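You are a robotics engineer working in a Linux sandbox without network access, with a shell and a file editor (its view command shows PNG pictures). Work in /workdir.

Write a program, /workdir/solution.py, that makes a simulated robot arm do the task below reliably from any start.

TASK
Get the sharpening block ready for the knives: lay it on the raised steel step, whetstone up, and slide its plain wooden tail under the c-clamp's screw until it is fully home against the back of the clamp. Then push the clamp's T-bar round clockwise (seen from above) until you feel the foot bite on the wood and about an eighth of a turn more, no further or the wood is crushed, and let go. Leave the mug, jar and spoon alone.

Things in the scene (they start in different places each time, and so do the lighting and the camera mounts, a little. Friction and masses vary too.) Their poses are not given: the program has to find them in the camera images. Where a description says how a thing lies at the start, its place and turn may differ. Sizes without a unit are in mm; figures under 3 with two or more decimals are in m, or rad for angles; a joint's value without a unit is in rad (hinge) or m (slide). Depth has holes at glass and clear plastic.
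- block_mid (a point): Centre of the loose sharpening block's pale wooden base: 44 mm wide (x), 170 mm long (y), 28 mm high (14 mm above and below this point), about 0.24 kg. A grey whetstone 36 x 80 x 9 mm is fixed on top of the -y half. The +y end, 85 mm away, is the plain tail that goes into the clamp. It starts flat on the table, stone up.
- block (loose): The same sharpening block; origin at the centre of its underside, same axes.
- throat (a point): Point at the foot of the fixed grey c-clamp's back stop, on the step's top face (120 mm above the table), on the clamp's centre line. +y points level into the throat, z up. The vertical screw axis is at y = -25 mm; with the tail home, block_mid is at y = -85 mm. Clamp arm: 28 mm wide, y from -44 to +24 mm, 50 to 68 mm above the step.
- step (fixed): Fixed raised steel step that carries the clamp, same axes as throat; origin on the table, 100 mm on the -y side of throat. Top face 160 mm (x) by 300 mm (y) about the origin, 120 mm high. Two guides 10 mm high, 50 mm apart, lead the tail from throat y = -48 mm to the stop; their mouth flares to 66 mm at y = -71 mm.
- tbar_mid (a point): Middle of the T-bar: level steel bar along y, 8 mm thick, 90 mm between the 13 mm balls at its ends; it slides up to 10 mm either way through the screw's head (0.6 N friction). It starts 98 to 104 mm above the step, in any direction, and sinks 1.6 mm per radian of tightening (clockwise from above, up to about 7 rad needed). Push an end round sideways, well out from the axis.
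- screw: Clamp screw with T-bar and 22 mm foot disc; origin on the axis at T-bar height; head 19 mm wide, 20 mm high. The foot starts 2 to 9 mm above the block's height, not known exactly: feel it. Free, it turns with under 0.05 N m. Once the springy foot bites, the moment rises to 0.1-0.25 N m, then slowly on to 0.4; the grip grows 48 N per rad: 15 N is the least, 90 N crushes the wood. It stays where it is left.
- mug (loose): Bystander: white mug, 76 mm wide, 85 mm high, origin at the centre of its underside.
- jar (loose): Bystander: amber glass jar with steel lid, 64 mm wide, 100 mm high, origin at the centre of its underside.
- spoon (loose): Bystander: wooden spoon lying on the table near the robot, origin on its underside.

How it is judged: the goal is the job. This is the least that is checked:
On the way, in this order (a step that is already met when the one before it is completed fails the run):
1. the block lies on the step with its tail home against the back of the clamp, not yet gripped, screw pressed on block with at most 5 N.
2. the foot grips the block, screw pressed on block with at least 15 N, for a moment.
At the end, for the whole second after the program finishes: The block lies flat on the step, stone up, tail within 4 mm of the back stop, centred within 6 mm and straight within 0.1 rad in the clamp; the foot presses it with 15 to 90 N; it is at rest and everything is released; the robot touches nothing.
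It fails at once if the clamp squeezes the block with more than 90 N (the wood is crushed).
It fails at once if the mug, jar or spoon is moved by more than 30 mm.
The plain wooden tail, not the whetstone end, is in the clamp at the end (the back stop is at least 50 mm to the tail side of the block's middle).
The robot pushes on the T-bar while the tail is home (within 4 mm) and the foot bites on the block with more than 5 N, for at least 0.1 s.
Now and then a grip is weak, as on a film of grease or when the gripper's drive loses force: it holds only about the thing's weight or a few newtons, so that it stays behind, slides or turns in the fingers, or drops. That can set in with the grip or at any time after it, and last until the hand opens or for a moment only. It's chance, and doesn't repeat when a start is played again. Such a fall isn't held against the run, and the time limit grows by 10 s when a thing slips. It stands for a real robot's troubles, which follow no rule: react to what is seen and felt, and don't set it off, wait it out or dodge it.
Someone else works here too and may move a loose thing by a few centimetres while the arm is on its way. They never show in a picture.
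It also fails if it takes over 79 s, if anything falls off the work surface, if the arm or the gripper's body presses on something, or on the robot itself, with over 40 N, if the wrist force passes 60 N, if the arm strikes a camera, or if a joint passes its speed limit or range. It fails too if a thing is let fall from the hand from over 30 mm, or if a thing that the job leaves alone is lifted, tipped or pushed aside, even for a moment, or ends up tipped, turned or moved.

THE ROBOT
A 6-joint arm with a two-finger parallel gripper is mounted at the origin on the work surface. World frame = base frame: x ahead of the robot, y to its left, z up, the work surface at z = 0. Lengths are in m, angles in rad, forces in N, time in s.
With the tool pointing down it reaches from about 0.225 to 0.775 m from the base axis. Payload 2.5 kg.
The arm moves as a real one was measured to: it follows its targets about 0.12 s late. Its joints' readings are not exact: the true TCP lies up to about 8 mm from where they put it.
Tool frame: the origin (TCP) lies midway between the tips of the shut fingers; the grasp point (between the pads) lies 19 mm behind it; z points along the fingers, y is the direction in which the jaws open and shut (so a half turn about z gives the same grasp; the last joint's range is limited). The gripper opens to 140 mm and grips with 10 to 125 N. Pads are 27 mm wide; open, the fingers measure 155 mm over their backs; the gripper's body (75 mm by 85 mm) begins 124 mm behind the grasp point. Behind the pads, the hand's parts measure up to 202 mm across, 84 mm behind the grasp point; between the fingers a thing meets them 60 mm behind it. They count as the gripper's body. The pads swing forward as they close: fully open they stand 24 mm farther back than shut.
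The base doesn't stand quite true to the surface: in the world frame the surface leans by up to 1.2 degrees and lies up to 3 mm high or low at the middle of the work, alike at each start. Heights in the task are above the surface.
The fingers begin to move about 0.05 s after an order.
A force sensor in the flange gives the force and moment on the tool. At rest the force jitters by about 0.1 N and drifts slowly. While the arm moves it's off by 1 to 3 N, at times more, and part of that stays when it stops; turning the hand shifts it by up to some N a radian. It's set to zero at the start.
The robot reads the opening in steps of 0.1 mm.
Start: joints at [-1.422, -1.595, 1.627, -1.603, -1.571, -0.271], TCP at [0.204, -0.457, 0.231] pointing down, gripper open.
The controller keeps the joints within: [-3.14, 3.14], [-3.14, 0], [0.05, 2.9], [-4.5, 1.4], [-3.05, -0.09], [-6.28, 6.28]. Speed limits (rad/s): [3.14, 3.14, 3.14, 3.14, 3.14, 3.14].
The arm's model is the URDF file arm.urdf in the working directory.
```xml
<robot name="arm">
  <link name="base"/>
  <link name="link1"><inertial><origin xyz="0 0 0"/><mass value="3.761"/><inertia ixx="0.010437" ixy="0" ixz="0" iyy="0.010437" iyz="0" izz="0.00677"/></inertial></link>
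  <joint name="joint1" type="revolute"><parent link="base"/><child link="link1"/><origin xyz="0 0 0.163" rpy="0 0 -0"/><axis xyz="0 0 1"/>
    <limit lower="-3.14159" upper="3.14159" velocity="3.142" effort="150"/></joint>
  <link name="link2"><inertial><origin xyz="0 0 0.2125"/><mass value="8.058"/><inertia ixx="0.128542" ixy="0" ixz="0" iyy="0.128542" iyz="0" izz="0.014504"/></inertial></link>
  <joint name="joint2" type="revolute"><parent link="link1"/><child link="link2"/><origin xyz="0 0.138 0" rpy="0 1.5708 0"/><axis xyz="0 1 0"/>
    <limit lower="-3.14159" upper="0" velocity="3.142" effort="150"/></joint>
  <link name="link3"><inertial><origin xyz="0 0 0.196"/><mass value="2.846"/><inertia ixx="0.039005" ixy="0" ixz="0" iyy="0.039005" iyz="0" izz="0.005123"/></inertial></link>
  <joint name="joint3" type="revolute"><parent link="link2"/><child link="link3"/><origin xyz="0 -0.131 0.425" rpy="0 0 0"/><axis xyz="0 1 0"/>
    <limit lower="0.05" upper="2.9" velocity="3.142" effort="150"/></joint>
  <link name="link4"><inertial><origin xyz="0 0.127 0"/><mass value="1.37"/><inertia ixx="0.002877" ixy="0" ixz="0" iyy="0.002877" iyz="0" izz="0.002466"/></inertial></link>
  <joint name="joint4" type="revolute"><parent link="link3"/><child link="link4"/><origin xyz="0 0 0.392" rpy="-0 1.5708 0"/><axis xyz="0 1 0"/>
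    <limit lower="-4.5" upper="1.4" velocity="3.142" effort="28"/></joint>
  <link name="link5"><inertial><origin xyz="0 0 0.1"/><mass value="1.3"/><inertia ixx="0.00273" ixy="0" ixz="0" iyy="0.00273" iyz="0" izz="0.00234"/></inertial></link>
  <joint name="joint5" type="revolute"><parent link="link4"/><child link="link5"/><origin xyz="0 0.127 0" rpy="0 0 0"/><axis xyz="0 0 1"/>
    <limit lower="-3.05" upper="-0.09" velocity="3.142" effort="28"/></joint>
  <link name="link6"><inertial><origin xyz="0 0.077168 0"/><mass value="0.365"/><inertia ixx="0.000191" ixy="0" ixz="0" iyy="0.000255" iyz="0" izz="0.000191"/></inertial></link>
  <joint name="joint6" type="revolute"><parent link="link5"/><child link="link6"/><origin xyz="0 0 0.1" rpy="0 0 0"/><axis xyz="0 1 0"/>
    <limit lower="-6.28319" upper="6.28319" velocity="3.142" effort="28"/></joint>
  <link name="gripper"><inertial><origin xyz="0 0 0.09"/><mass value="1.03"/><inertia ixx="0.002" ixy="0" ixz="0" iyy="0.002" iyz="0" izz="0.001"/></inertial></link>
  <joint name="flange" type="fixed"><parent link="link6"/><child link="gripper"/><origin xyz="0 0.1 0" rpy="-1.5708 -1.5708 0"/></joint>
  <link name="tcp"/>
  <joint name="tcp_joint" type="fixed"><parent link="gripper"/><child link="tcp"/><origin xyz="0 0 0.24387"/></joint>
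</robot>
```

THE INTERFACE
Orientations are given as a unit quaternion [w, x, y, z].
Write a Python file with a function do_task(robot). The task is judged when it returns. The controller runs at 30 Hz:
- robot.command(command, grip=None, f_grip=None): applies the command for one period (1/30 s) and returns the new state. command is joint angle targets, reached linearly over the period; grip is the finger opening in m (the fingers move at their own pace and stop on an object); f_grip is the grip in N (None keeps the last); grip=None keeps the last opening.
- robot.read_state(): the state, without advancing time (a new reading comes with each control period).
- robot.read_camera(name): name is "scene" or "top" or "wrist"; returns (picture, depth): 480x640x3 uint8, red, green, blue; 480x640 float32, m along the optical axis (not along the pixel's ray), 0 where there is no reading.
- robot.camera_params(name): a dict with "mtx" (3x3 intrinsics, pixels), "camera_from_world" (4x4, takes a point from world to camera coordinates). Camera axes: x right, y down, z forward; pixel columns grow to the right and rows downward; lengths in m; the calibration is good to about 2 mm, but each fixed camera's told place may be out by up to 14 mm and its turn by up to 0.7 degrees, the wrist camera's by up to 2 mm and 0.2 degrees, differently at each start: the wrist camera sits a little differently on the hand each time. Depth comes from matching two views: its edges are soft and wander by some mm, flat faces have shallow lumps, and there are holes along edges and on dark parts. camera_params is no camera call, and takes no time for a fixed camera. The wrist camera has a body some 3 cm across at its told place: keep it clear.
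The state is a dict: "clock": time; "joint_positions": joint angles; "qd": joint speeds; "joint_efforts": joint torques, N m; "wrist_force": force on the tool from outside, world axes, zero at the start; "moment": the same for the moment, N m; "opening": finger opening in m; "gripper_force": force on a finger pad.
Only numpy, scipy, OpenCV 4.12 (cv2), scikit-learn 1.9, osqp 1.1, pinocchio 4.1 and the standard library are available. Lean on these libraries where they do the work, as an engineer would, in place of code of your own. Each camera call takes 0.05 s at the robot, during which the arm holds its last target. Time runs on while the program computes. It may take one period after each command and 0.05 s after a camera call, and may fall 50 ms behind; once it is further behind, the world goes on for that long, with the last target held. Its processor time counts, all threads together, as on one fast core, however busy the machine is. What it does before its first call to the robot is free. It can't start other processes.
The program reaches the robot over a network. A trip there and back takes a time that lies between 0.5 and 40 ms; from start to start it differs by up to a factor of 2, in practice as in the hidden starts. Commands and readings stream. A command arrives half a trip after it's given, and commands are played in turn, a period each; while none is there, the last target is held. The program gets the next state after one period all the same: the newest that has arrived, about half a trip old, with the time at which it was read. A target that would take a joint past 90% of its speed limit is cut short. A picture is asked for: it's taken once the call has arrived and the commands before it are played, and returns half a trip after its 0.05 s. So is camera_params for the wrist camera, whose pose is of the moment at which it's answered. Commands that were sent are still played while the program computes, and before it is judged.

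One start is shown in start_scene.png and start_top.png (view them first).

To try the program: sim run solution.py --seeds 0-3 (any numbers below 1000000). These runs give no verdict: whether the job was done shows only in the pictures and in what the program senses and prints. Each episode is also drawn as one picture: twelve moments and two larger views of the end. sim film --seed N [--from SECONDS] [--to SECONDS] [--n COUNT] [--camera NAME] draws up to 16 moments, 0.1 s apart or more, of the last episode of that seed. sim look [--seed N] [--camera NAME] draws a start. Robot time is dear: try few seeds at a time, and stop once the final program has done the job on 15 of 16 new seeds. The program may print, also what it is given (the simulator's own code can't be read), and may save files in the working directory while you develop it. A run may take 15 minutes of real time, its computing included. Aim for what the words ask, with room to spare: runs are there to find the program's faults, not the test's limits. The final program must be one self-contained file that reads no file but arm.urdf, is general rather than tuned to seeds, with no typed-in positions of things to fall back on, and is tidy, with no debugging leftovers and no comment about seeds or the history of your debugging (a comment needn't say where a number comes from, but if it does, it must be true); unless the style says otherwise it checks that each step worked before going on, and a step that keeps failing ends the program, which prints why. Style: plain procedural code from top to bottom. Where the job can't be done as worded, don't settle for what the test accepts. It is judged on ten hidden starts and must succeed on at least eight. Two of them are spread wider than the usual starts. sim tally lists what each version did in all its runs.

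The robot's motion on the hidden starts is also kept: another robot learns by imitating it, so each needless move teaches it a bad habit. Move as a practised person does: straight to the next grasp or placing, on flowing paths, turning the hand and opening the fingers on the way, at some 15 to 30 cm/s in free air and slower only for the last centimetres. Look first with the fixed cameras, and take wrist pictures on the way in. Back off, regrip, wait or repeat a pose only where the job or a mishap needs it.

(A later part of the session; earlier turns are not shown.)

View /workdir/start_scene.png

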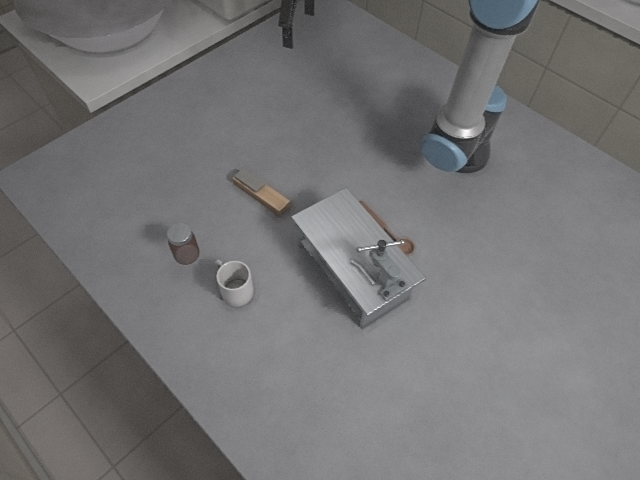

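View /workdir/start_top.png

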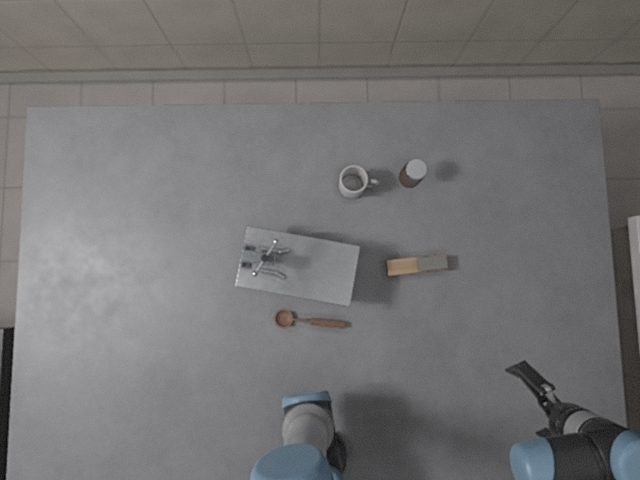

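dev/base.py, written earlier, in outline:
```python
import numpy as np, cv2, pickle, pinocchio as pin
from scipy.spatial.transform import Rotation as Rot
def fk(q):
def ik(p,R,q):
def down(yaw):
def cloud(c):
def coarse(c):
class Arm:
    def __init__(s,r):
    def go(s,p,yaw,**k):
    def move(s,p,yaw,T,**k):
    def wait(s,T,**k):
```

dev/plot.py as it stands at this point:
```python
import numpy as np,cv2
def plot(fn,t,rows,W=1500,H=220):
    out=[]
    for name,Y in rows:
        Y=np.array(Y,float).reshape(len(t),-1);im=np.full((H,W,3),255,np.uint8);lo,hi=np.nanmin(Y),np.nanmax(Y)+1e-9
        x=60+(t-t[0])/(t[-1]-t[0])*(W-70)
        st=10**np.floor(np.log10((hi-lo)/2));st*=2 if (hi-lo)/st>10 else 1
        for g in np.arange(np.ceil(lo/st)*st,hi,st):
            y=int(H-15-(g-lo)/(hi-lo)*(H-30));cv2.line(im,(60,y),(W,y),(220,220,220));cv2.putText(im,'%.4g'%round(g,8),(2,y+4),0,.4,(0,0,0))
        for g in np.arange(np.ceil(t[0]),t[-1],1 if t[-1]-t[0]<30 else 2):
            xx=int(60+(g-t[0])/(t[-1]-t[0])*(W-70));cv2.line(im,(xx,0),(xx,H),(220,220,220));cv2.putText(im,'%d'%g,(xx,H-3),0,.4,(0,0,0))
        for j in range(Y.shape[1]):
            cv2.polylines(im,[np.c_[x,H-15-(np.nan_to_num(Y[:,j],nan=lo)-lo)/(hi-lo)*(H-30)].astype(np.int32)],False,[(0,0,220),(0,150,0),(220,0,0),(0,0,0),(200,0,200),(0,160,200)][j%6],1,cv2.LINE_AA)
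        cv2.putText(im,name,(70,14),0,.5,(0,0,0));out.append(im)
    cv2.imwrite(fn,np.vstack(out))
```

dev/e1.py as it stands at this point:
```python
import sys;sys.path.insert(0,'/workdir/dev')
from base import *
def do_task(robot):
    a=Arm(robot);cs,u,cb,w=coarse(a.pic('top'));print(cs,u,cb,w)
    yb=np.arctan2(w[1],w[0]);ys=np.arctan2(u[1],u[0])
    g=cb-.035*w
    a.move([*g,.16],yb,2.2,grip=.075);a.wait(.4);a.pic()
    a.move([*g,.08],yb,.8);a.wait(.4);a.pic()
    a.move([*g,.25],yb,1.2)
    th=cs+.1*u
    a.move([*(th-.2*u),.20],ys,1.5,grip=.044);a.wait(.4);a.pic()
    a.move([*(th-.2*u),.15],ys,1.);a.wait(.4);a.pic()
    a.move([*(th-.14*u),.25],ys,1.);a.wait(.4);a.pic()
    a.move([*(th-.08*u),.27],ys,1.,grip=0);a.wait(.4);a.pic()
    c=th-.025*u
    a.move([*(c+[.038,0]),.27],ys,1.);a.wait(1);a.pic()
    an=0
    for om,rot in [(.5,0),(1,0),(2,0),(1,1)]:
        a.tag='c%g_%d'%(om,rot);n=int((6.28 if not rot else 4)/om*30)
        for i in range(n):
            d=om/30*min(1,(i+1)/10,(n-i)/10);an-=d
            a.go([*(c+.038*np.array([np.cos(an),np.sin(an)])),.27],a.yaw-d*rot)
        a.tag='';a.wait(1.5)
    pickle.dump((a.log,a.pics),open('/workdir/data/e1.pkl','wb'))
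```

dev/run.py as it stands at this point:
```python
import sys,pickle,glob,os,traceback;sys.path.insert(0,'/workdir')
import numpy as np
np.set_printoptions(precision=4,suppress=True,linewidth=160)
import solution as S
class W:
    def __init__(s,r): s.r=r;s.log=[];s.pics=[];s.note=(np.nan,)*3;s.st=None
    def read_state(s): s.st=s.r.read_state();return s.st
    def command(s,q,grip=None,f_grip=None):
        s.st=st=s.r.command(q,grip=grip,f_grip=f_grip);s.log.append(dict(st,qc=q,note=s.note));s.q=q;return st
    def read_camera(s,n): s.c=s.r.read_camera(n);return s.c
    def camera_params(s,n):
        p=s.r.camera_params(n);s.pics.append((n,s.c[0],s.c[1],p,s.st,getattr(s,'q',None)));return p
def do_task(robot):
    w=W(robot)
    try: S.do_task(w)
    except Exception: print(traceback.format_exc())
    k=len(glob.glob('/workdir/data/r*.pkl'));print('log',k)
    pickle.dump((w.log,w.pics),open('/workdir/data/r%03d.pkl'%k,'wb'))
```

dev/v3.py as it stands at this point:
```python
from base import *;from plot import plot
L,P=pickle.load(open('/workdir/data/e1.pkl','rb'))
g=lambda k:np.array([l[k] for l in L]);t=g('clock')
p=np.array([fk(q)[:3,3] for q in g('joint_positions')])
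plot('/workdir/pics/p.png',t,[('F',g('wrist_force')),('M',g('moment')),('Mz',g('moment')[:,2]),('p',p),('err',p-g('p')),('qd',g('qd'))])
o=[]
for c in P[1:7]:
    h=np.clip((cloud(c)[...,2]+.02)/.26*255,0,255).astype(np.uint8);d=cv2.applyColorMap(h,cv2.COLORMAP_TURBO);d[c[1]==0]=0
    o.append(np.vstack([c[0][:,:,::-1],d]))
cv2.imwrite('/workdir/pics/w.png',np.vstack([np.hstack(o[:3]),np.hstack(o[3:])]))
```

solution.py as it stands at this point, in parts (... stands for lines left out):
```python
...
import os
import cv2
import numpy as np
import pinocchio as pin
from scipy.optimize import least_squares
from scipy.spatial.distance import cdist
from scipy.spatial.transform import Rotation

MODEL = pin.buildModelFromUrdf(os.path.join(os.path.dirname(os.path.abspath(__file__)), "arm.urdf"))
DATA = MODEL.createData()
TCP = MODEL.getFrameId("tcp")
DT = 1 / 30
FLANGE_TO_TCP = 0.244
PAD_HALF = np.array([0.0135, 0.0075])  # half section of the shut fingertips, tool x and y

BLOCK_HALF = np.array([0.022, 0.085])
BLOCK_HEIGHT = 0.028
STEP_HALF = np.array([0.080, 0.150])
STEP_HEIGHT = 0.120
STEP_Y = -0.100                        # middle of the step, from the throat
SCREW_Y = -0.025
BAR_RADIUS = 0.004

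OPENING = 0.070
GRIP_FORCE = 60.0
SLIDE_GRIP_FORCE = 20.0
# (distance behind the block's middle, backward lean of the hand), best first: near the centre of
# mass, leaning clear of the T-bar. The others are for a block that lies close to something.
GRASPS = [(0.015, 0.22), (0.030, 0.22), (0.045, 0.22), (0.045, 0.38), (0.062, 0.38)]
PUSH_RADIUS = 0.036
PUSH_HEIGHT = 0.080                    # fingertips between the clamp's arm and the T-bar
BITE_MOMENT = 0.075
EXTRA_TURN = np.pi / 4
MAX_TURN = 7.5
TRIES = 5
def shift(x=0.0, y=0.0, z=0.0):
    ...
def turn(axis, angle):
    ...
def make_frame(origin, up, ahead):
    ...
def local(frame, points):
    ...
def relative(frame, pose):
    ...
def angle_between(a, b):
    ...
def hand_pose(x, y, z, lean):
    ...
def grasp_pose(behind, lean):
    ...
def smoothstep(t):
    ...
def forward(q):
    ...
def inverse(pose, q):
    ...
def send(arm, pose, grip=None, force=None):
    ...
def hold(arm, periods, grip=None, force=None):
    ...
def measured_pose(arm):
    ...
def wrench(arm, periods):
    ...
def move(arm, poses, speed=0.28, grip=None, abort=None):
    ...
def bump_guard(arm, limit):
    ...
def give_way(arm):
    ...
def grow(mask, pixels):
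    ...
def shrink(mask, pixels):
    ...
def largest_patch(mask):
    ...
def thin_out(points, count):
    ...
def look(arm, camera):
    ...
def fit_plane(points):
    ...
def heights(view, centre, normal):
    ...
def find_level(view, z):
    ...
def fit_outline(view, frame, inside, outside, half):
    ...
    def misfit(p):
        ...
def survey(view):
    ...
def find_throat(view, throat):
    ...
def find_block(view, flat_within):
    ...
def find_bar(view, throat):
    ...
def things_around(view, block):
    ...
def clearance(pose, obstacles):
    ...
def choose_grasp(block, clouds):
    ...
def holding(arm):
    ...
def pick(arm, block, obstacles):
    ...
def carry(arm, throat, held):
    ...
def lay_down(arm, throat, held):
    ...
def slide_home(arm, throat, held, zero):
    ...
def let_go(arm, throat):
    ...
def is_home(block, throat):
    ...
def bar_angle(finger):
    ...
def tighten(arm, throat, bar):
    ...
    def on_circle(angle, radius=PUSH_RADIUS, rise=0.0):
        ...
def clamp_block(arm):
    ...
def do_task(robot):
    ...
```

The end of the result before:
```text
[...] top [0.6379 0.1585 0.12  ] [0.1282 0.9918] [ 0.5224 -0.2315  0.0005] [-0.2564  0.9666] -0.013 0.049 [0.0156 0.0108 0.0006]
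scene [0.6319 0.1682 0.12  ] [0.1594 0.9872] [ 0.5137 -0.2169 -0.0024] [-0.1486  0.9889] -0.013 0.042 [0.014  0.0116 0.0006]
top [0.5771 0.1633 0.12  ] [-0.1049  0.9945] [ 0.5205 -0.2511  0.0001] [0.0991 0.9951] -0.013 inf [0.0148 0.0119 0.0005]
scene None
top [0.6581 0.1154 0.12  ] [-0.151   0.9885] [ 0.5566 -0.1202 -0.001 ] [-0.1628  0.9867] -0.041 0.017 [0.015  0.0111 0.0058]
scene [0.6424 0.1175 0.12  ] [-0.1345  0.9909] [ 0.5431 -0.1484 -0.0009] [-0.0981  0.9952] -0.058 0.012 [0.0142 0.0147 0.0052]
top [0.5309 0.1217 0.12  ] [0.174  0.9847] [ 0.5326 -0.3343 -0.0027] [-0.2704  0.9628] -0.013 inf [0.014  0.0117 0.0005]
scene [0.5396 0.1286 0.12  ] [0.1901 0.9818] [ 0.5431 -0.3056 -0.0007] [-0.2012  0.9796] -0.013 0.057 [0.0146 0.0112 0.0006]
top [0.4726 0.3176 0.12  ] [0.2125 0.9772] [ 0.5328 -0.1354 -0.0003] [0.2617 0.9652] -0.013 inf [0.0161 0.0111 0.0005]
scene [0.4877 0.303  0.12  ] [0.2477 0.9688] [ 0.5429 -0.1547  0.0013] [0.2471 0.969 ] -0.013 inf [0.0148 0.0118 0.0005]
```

```bash
cd /workdir; sed -i '/^    depth = depth.astype/d' solution.py; cat > dev/pl.py <<'E'
import sys;sys.path.insert(0,'/workdir/dev')
from base import *;from plot import plot
k=int(sys.argv[1]);L,P=pickle.load(open('/workdir/data/r%03d.pkl'%k,'rb'))
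if len(sys.argv)>2:L=[l for l in L if float(sys.argv[2])<=l['clock']<=float(sys.argv[3])]
g=lambda k:np.array([l[k] for l in L]);t=g('clock')
p=np.array([fk(q)[:3,3] for q in g('joint_positions')]);pc=np.array([fk(q)[:3,3] for q in g('qc')])
v=np.linalg.norm(np.gradient(p,t,axis=0),axis=1);n=g('note')
plot('/workdir/pics/p.png',t,[('F',g('wrist_force')),('M',g('moment')),('z',np.c_[p[:,2],pc[:,2]]),('v',v),('open/gf',np.c_[g('opening')*1000,g('gripper_force')]),('res',np.nan_to_num(n[:,[0,2]]))],H=190)
o=[c[1][:,:,::-1] for c in P if c[0]=='wrist']
while len(o)%3:o.append(o[0]*0)
cv2.imwrite('/workdir/pics/w.png',np.vstack([np.hstack(o[i:i+3]) for i in range(0,len(o),3)]))
E
sim run dev/run.py --seeds 1-1; python3 dev/pl.py 0
```

View /workdir/pics/p.png

View /workdir/pics/w.png

```text
seed 1: ran (17.34 s)
  peaks (forces smoothed over 0.04 s; joint_speed as a share of its limit): {'wrist_N': 10.5, 'joint_speed': 0.46}
  printed:
    hover [ 0.0031 -0.0161 -0.0047] 2.625
    grasp [ 0.     -0.0128  0.0059]
    throat [ 0.0005 -0.0173 -0.0025] 0.005013358537319906
    in hand [-0.0004  0.0006  0.0008] [-0.0009  0.0008 -0.0014]
    landed [-0.0001 -0.17   -0.0009] 7.3917
    home [-0.7227 -7.6058  4.0449] [-0.0001 -0.085  -0.0013] 9.725
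    throat [-0.0006 -0.0006 -0.0001] 0.0015914743103499745
    block [ 0.0002 -0.0834 -0.0001] 0.011228182598929678 -0.000623097913593461
    True
    bar h 0.10430702489427426
    turned 1.5307959919929353 0.7820196590238435 0.09634499225611899 14.8667
    log 0
seed 1 drawn, picture: /workdir/pics/film_25_1.png
1 run
```

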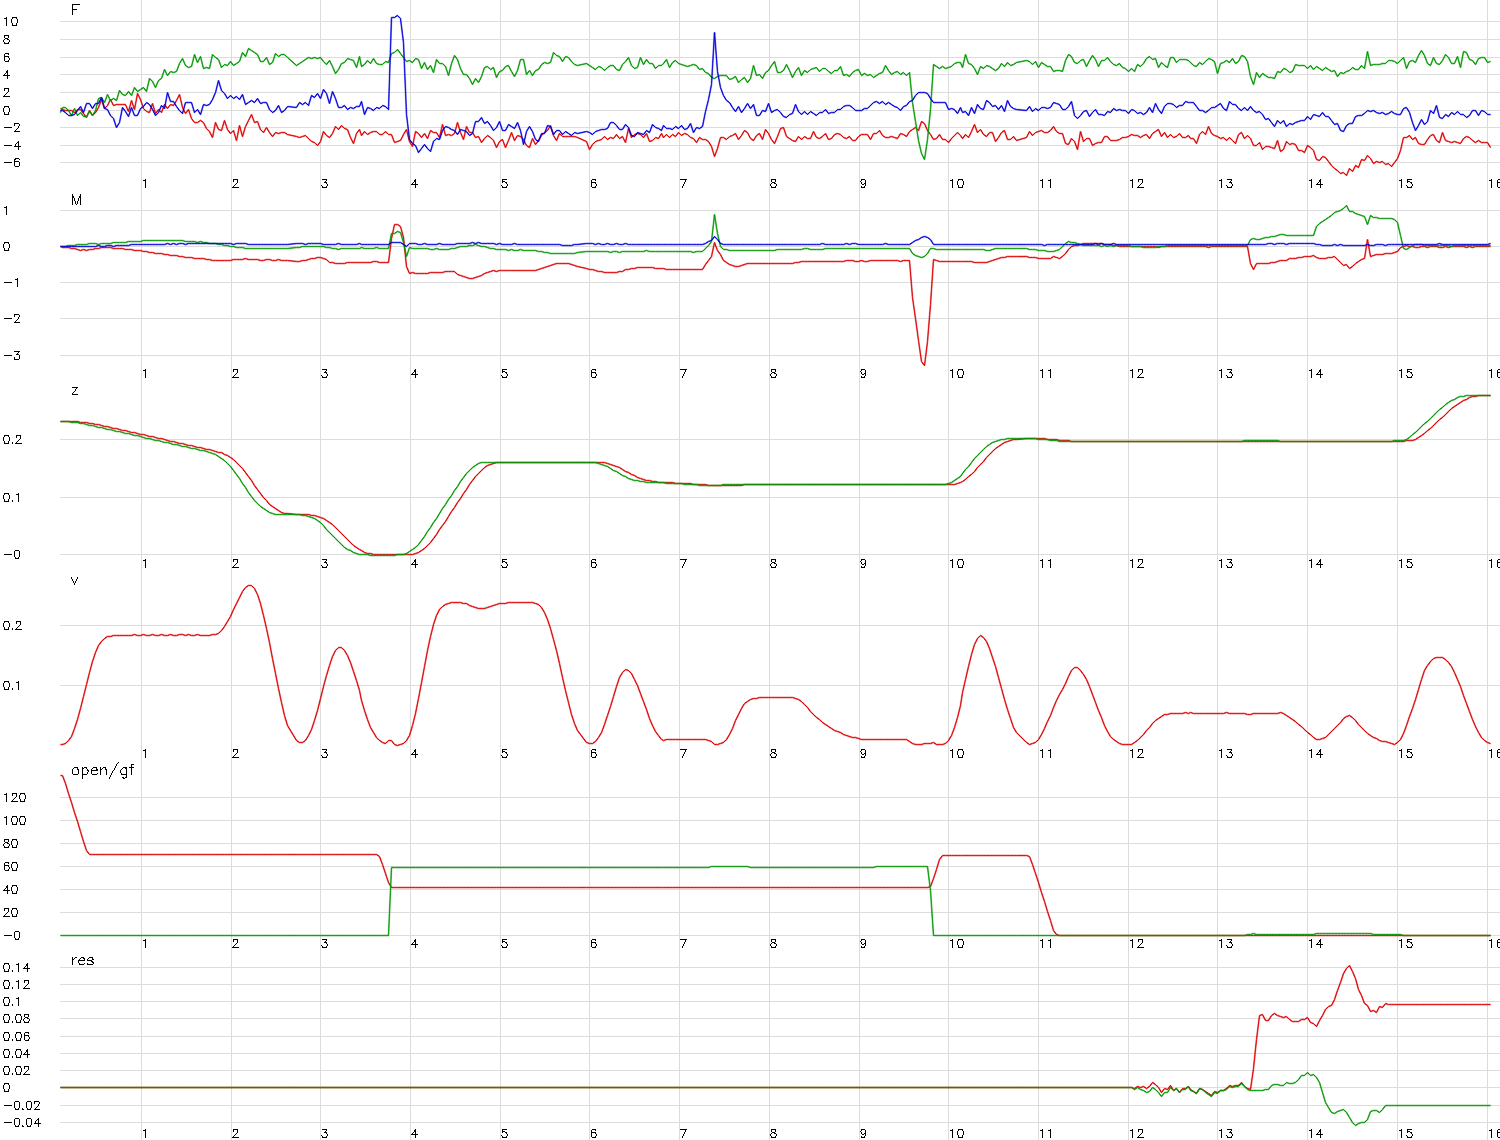

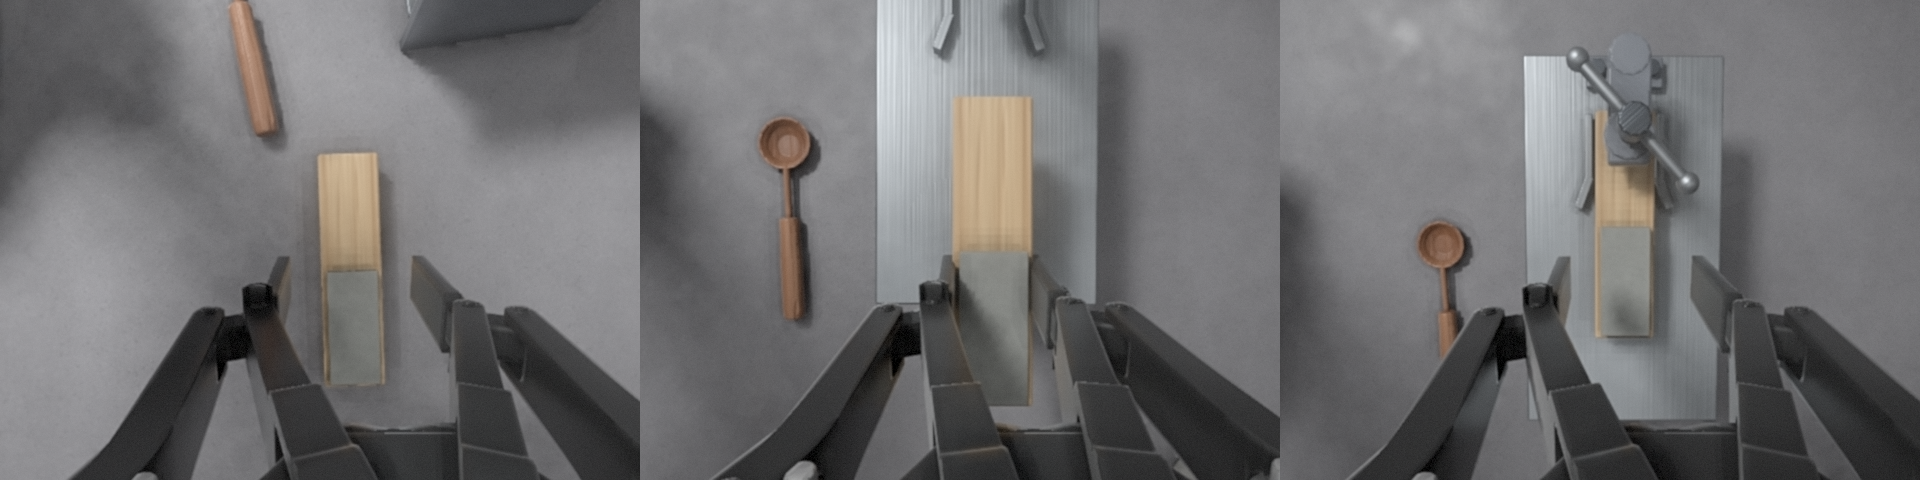

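```bash
cd /workdir/dev; cat > v5.py <<'E'
from base import *
np.set_printoptions(precision=3,suppress=True,linewidth=170)
L,P=pickle.load(open('/workdir/data/r000.pkl','rb'))
g=lambda k:np.array([l[k] for l in L]);t=g('clock');W=np.c_[g('wrist_force'),g('moment')]
def m(a,b):return W[(t>a)&(t<b)].mean(0)
for a,b in [(2.7,2.9),(3.5,3.7),(3.8,3.9),(5.9,6.1),(6.9,7.2),(7.7,8.2),(9.2,9.5),(9.65,9.75),(9.9,10.05),(12.5,13.2),(13.5,14),(14.3,14.5),(14.7,14.9),(15.1,15.2)]:print(a,m(a,b))
i=(t>9.3)&(t<10.0);print(np.c_[t,W,g('opening')*1000][i])
i=(t>13.2)&(t<15.2);print(np.c_[t,W-m(12.5,13.2),g('note'),g('gripper_force')][i])
E
python3 v5.py
```

```text
2.7 [-3.123  5.545  0.807 -0.378 -0.011  0.075]
3.5 [-2.63   5.396  0.234 -0.433 -0.046  0.06 ]
3.8 [-3.55   6.574 10.549  0.591  0.396  0.115]
5.9 [-3.81   4.95  -2.493 -0.649 -0.14   0.069]
6.9 [-2.968  5.187 -2.019 -0.638 -0.145  0.052]
7.7 [-2.83   4.31  -0.071 -0.478 -0.103  0.053]
9.2 [-2.92   4.321  0.533 -0.396 -0.05   0.06 ]
9.65 [-1.725 -4.664  2.009 -3.014 -0.29   0.243]
9.9 [-3.382  4.839  0.473 -0.408 -0.087  0.061]
12.5 [-2.989  5.426  0.418 -0.006  0.026  0.056]
13.5 [-4.191  4.405 -1.363 -0.376  0.296  0.071]
14.3 [-7.051  4.211 -1.915 -0.491  1.024  0.032]
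14.7 [-5.977  5.213 -0.284 -0.221  0.779  0.041]
15.1 [-3.077  5.539 -0.799 -0.002 -0.007  0.058]
[[ 9.325 -3.153  4.457  0.837 -0.391 -0.045  0.065 41.47 ]
 [ 9.358 -3.024  4.015  0.583 -0.391 -0.046  0.061 41.47 ]
 [ 9.392 -3.11   4.295  0.396 -0.394 -0.055  0.066 41.47 ]
 [ 9.425 -3.194  4.316  0.271 -0.399 -0.051  0.058 41.47 ]
 [ 9.458 -2.669  4.013 -0.028 -0.402 -0.048  0.053 41.47 ]
 [ 9.492 -2.793  4.278  0.348 -0.399 -0.052  0.051 41.47 ]
 [ 9.525 -2.998  3.924  0.54  -0.39  -0.047  0.066 41.47 ]
 [ 9.558 -2.39   4.21   1.009 -0.386 -0.047  0.061 41.47 ]
 [ 9.592 -2.208  0.893  1.062 -1.402 -0.204  0.111 41.47 ]
 [ 9.625 -1.978 -1.305  1.689 -1.995 -0.244  0.157 41.47 ]
 [ 9.658 -2.331 -3.439  1.99  -2.593 -0.275  0.202 41.47 ]
 [ 9.692 -1.331 -4.947  2.019 -3.178 -0.313  0.249 41.47 ]
 [ 9.725 -1.512 -5.607  2.018 -3.272 -0.281  0.278 41.47 ]
 [ 9.758 -2.301 -3.287  1.853 -2.619 -0.206  0.237 41.47 ]
 [ 9.792 -2.81   0.057  1.33  -1.615 -0.068  0.189 42.471]
 [ 9.825 -3.305  5.114  0.91  -0.362 -0.058  0.064 49.335]
 [ 9.858 -3.225  4.992  0.831 -0.393 -0.083  0.052 57.629]
 [ 9.892 -2.801  4.682  0.883 -0.409 -0.082  0.055 65.923]
 [ 9.925 -3.341  4.914  0.888 -0.412 -0.088  0.056 69.641]
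 [ 9.958 -3.301  4.729  0.83  -0.408 -0.086  0.066 69.927]
 [ 9.992 -3.658  4.775  0.051 -0.409 -0.089  0.057 69.927]]
[[13.233  0.199  0.077 -0.22   0.011  0.     0.004  0.003  0.113  0.002  0.   ]
 [13.267  0.414  0.726 -0.46   0.01  -0.007 -0.001  0.006  0.069  0.005  0.   ]
 [13.3   -0.226  0.615 -0.076  0.008  0.005  0.001  0.002  0.025  0.001  0.   ]
 [13.333  0.116  0.103 -0.43   0.011 -0.004  0.001 -0.001 -0.018 -0.001  0.   ]
 [13.367 -0.209 -1.597 -0.011 -0.456  0.165  0.001 -0.002 -0.061 -0.003  0.647]
 [13.4   -1.029 -2.57  -0.493 -0.622  0.205  0.007  0.022 -0.099 -0.003  0.912]
 [13.433 -1.01  -1.219 -0.669 -0.476  0.172  0.006  0.056 -0.14  -0.003  0.751]
 [13.467 -0.714 -1.699 -0.604 -0.473  0.171  0.002  0.084 -0.18  -0.003  0.706]
 [13.5   -1.439 -1.31  -0.875 -0.458  0.207  0.007  0.085 -0.22  -0.003  0.724]
 [13.533 -1.17  -1.471 -1.458 -0.472  0.219  0.007  0.078 -0.259 -0.002  0.722]
 [13.567 -1.103 -1.777 -1.422 -0.46   0.232  0.016  0.079 -0.298 -0.002  0.71 ]
 [13.6   -1.235 -1.713 -1.775 -0.442  0.245  0.013  0.084 -0.337  0.003  0.7  ]
 [13.633 -1.319 -1.824 -2.279 -0.43   0.257  0.006  0.086 -0.375  0.004  0.693]
 [13.667 -0.457 -1.039 -1.612 -0.422  0.267  0.013  0.084 -0.413  0.004  0.685]
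 [13.7   -1.692 -1.145 -1.902 -0.375  0.306  0.012  0.083 -0.451  0.003  0.679]
 [13.733 -1.512 -0.726 -1.563 -0.369  0.292  0.016  0.081 -0.488  0.003  0.67 ]
 [13.767 -0.618 -0.878 -2.252 -0.368  0.287  0.006  0.083 -0.525  0.007  0.648]
 [13.8   -0.872 -1.218 -1.92  -0.331  0.285  0.013  0.08  -0.561  0.005  0.632]
 [13.833 -0.85  -1.003 -2.012 -0.32   0.285  0.022  0.077 -0.594  0.005  0.611]
 [13.867 -0.97  -0.264 -1.877 -0.313  0.271  0.014  0.077 -0.624  0.007  0.595]
 [13.9   -1.555 -0.399 -1.701 -0.3    0.278  0.025  0.077 -0.652  0.01   0.586]
 [13.933 -1.617 -0.424 -1.609 -0.296  0.282  0.025  0.079 -0.677  0.014  0.572]
 [13.967 -1.854 -0.405 -1.558 -0.279  0.275  0.024  0.079 -0.699  0.015  0.561]
 [14.    -1.033 -0.737 -1.153 -0.269  0.266  0.015  0.081 -0.718  0.018  0.547]
 [14.033 -1.269 -0.381 -1.514 -0.267  0.271  0.026  0.076 -0.734  0.015  0.546]
 [14.067 -1.642 -0.874 -0.893 -0.255  0.285  0.013  0.075 -0.762  0.015  0.562]
 [14.1   -2.624 -0.439 -1.029 -0.306  0.531 -0.001  0.071 -0.785  0.012  0.937]
 [14.133 -2.702 -0.687 -1.12  -0.316  0.601 -0.005  0.078 -0.802  0.006  1.015]
 [14.167 -2.33  -0.97  -0.64  -0.322  0.661 -0.02   0.084 -0.814 -0.005  1.083]
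 [14.2   -2.436 -0.629 -1.095 -0.33   0.72  -0.017  0.091 -0.828 -0.017  1.155]
 [14.233 -2.884 -0.795 -1.151 -0.309  0.774 -0.023  0.094 -0.845 -0.022  1.224]
 [14.267 -3.255 -1.02  -1.632 -0.307  0.835 -0.022  0.095 -0.867 -0.029  1.293]
 [14.3   -3.617 -0.924 -2.034 -0.274  0.9   -0.009  0.103 -0.896 -0.029  1.359]
 [14.333 -3.894 -1.642 -1.964 -0.363  0.946 -0.02   0.113 -0.933 -0.027  1.418]
 [14.367 -4.254 -1.2   -2.741 -0.445  0.971 -0.015  0.123 -0.976 -0.027  1.426]
 [14.4   -4.116 -1.294 -2.803 -0.511  1.019 -0.019  0.133 -1.026 -0.025  1.446]
 [14.433 -4.376 -1.021 -2.159 -0.494  1.118 -0.035  0.139 -1.083 -0.029  1.528]
 [14.467 -3.668 -0.916 -1.998 -0.611  0.933 -0.032  0.143 -1.145 -0.034  1.268]
 [14.5   -3.945 -0.623 -1.992 -0.559  0.95  -0.026  0.134 -1.21  -0.041  1.221]
 [14.533 -3.32  -0.843 -1.195 -0.465  0.877 -0.03   0.127 -1.27  -0.043  1.106]
 [14.567 -3.555 -0.832 -1.024 -0.403  0.847 -0.031  0.114 -1.323 -0.041  1.043]
 [14.6   -2.589 -0.329 -0.991 -0.351  0.817 -0.028  0.107 -1.368 -0.04   0.987]
 [14.633 -2.686 -0.743 -0.786 -0.313  0.789 -0.021  0.098 -1.405 -0.04   0.934]
 [14.667 -2.128  1.24  -0.443  0.186  0.592 -0.012  0.095 -1.435 -0.036  0.939]
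 [14.7   -2.466 -0.374 -0.597 -0.259  0.815 -0.023  0.088 -1.459 -0.028  0.932]
 [14.733 -3.103 -0.227 -0.453 -0.236  0.76  -0.022  0.09  -1.479 -0.026  0.864]
 [14.767 -2.79  -0.308 -0.677 -0.225  0.762 -0.015  0.088 -1.494 -0.026  0.862]
 [14.8   -3.008 -0.243 -0.822 -0.21   0.746 -0.015  0.094 -1.506 -0.028  0.848]
 [14.833 -2.803 -0.167 -0.644 -0.203  0.75  -0.008  0.094 -1.516 -0.025  0.836]
 [14.867 -3.233 -0.117 -0.918 -0.198  0.745 -0.016  0.097 -1.524 -0.021  0.831]
 [14.9   -3.059  0.209 -0.849 -0.189  0.744 -0.015  0.096 -1.531 -0.021  0.826]
 [14.933 -3.381  0.241 -0.549 -0.178  0.733 -0.01   0.096 -1.531 -0.021  0.813]
 [14.967 -3.012  0.033 -0.802 -0.167  0.707 -0.005  0.096 -1.531 -0.021  0.79 ]
 [15.    -2.506 -0.164 -0.903 -0.138  0.621 -0.01   0.096 -1.531 -0.021  0.72 ]
 [15.033 -1.543  0.188 -0.946 -0.015  0.275  0.006  0.096 -1.531 -0.021  0.389]
 [15.067 -0.166  0.493 -0.296  0.011 -0.086  0.011  0.096 -1.531 -0.021  0.   ]
 [15.1   -0.077 -0.72  -0.074  0.023 -0.105  0.012  0.096 -1.531 -0.021  0.   ]
 [15.133  0.123  0.046 -0.654  0.016 -0.063  0.003  0.096 -1.531 -0.021  0.   ]
 [15.167 -0.297  0.181 -1.781 -0.006 -0.004  0.001  0.096 -1.531 -0.021  0.   ]]
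```

```bash
cd /workdir; sed -i 's/^FLANGE_TO_TCP = 0.244/FLANGE_TO_TCP = 0.344/; s/^GRIP_FORCE = 60.0/GRIP_FORCE = 45.0/' solution.py; sed 's/^class W:/S.BITE_MOMENT=0.2\nclass W:/' dev/run.py > dev/run2.py; sim run dev/run2.py --seeds 1-2; python3 dev/pl.py 1 11.5 30; cp pics/p.png pics/p1.png;  python3 dev/pl.py 2 11.5 30
```

View /workdir/pics/p1.png

View /workdir/pics/p.png

```text
seed 1: ran (19.32 s, 0.05 s of it while the program computed)
  peaks (forces smoothed over 0.04 s; joint_speed as a share of its limit): {'wrist_N': 13.54, 'joint_speed': 0.46}
  printed:
    hover [ 0.0031 -0.0161 -0.0047] 2.625
    grasp [ 0.     -0.0128  0.0059]
    throat [ 0.0005 -0.0171 -0.0025] 0.005029530901779945
    in hand [-0.0004  0.0006  0.0009] [-0.0005  0.0014 -0.0012]
    landed [-0.0001 -0.17   -0.0012] 7.475
    home [-0.2205 -8.112   4.2449] [-0.0001 -0.0851 -0.0014] 9.8083
    throat [-0.0006 -0.0005 -0.0001] 0.001780745834744196
    block [ 0.0003 -0.0841 -0.0001] 0.0054987512343912 -0.00021518178960618805
    True
    bar h 0.10430417938363147
    turned 4.4969155054377 3.7509853650835114 0.2682213876652788 16.85
    log 1
seed 2: ran (19.92 s)
  peaks (forces smoothed over 0.04 s; joint_speed as a share of its limit): {'wrist_N': 11.99, 'joint_speed': 0.46}; upsets: ['block was moved 19 mm at 1.5 s']
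  printed:
    hover [ 0.0126 -0.004  -0.006 ] 2.125
    grasp [ 0.     -0.0128  0.0059]
    throat [-0.0088 -0.005  -0.0024] 0.021912222579729523
    in hand [0.0011 0.0011 0.0002] [-0.0018  0.0025  0.005 ]
    landed [-0.0001 -0.17    0.002 ] 7.375
    home [-1.818  -8.5237  5.9403] [-0.     -0.0783  0.002 ] 10.475
    throat [-0.0006 -0.0009  0.0001] 0.0023170403359081835
    block [ 0.0022 -0.084  -0.0003] -0.003969651148451087 -6.754517112153782e-05
    True
    bar h 0.10569216769488318
    turned 5.562162804829972 4.8140708597585355 0.2469889851129606 17.45
    log 2
seed 1 drawn, picture: /workdir/pics/film_27_1.png
seed 2 drawn, picture: /workdir/pics/film_27_2.png
2 run
```

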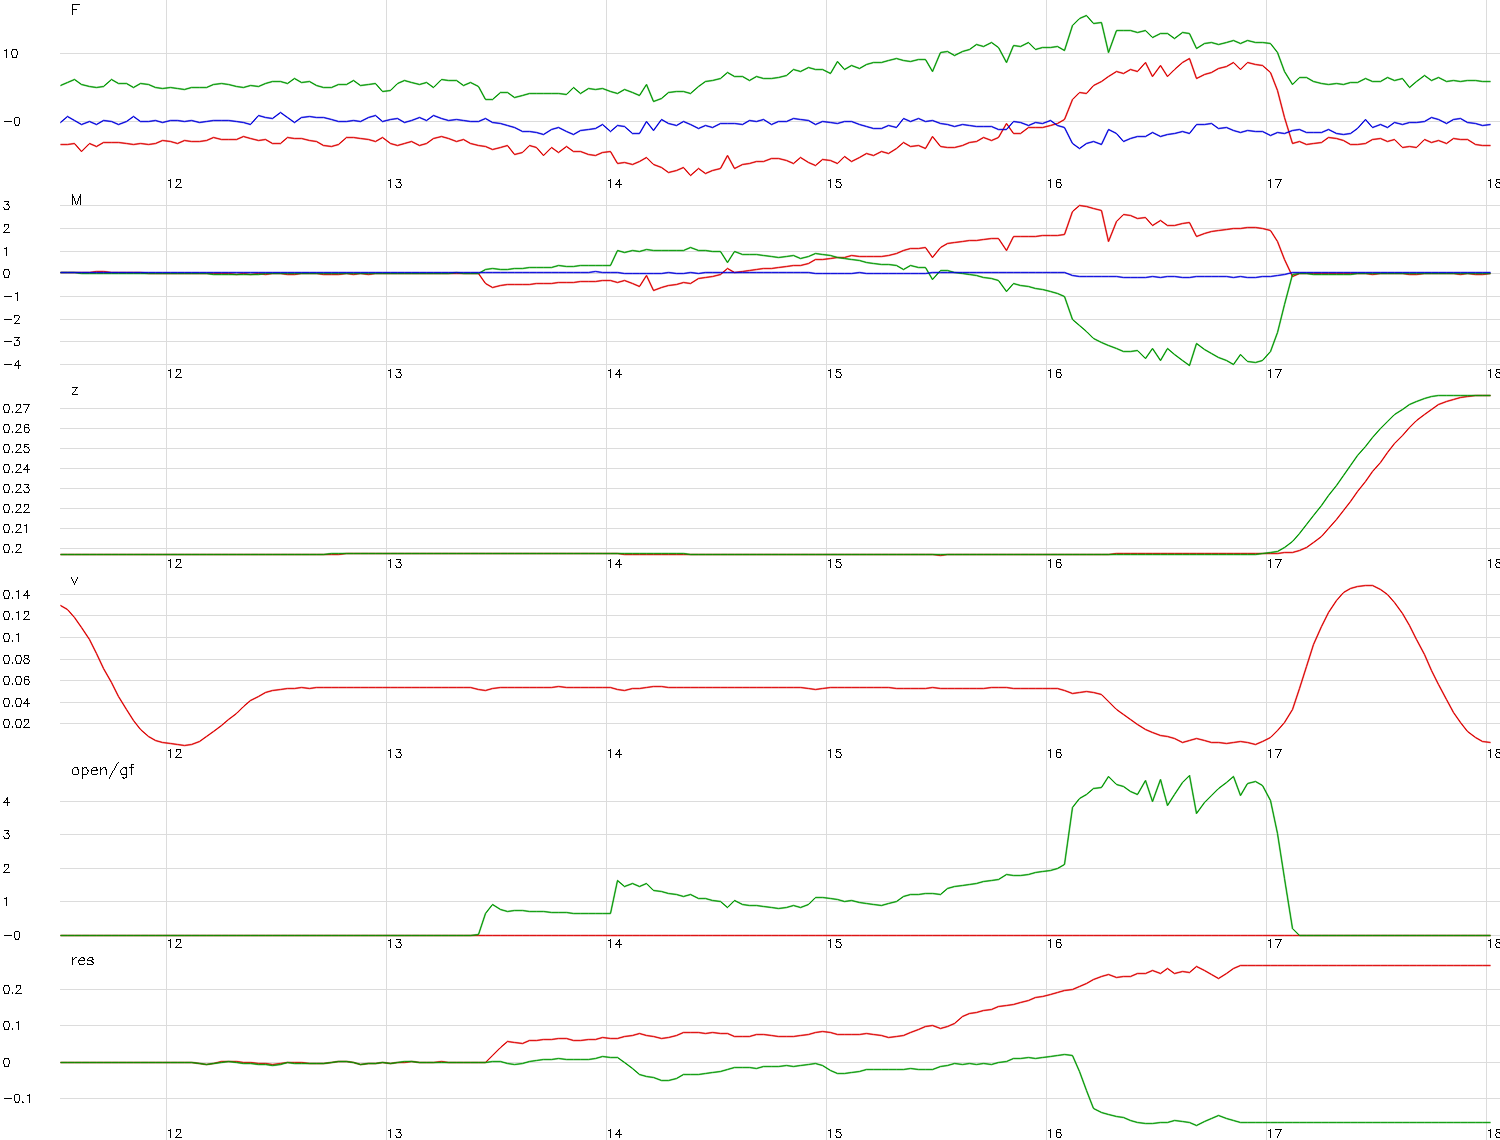

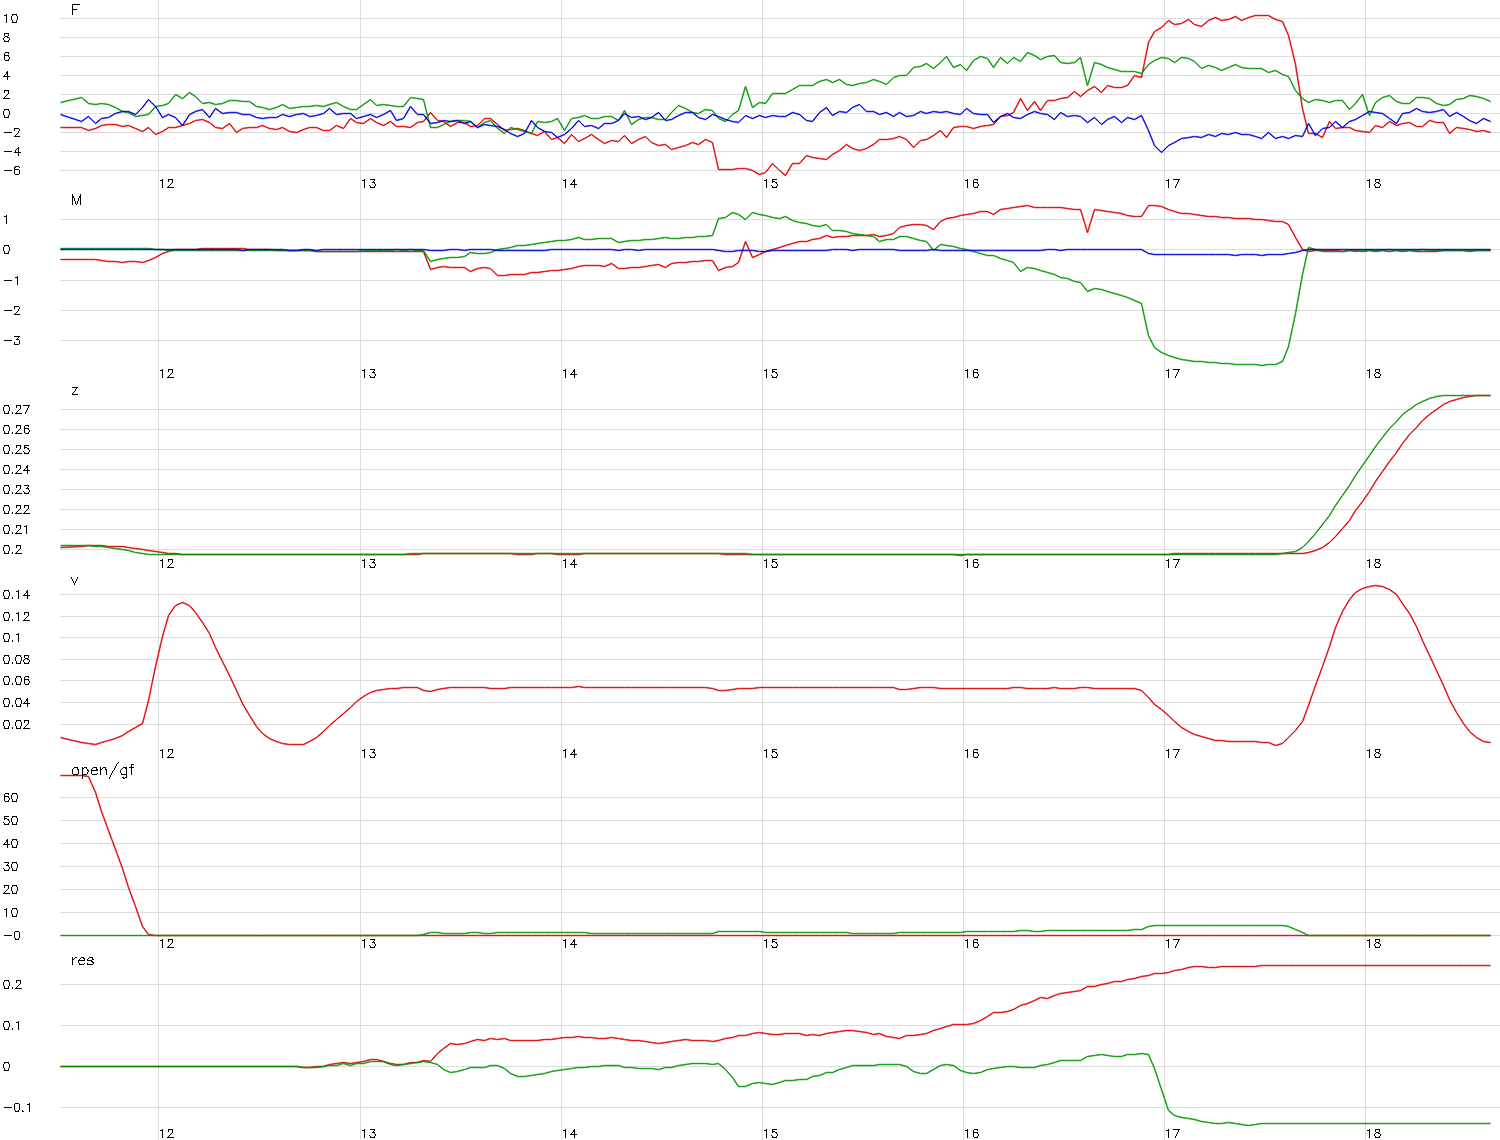

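```bash
cd /workdir/dev; python3 pl.py 2 5.5 11; cat > v6.py <<'E'
from base import *;from plot import plot;import sys
np.set_printoptions(precision=3,suppress=True,linewidth=170)
ims=[]
for k in map(int,sys.argv[1:]):
    L,P=pickle.load(open('/workdir/data/r%03d.pkl'%k,'rb'))
    g=lambda k:np.array([l[k] for l in L]);t=g('clock');W=np.c_[g('wrist_force'),g('moment')];n=g('note')
    i=np.where(np.isfinite(n[:,0]))[0]
    if not len(i):continue
    z=W[i[0]-3:i[0]].mean(0);D=(W-z)[i]
    A=np.r_[np.c_[-D[:,4],np.ones(len(D)),0*D[:,0]],np.c_[D[:,3],0*D[:,0],np.ones(len(D))]]
    print(k,'lever',1/np.linalg.lstsq(A,np.r_[D[:,0],D[:,1]],rcond=None)[0][0])
    a=-n[i,1];plot('/tmp/x.png',np.r_[-1,a,7],[('res %d'%k,np.r_[[[0,0]],np.c_[n[i,0],n[i,2]*0+.1],[[0,0]]])],W=900,H=230);ims.append(cv2.imread('/tmp/x.png'))
if len(ims)%2:ims.append(ims[0]*0)
cv2.imwrite('/workdir/pics/r.png',np.vstack([np.hstack(ims[i:i+2]) for i in range(0,len(ims),2)]))
E
python3 v6.py 1 2
```

View /workdir/pics/r.png

View /workdir/pics/p.png

```text
1 lever 0.3206738090685579
2 lever 0.3124408244386366
```

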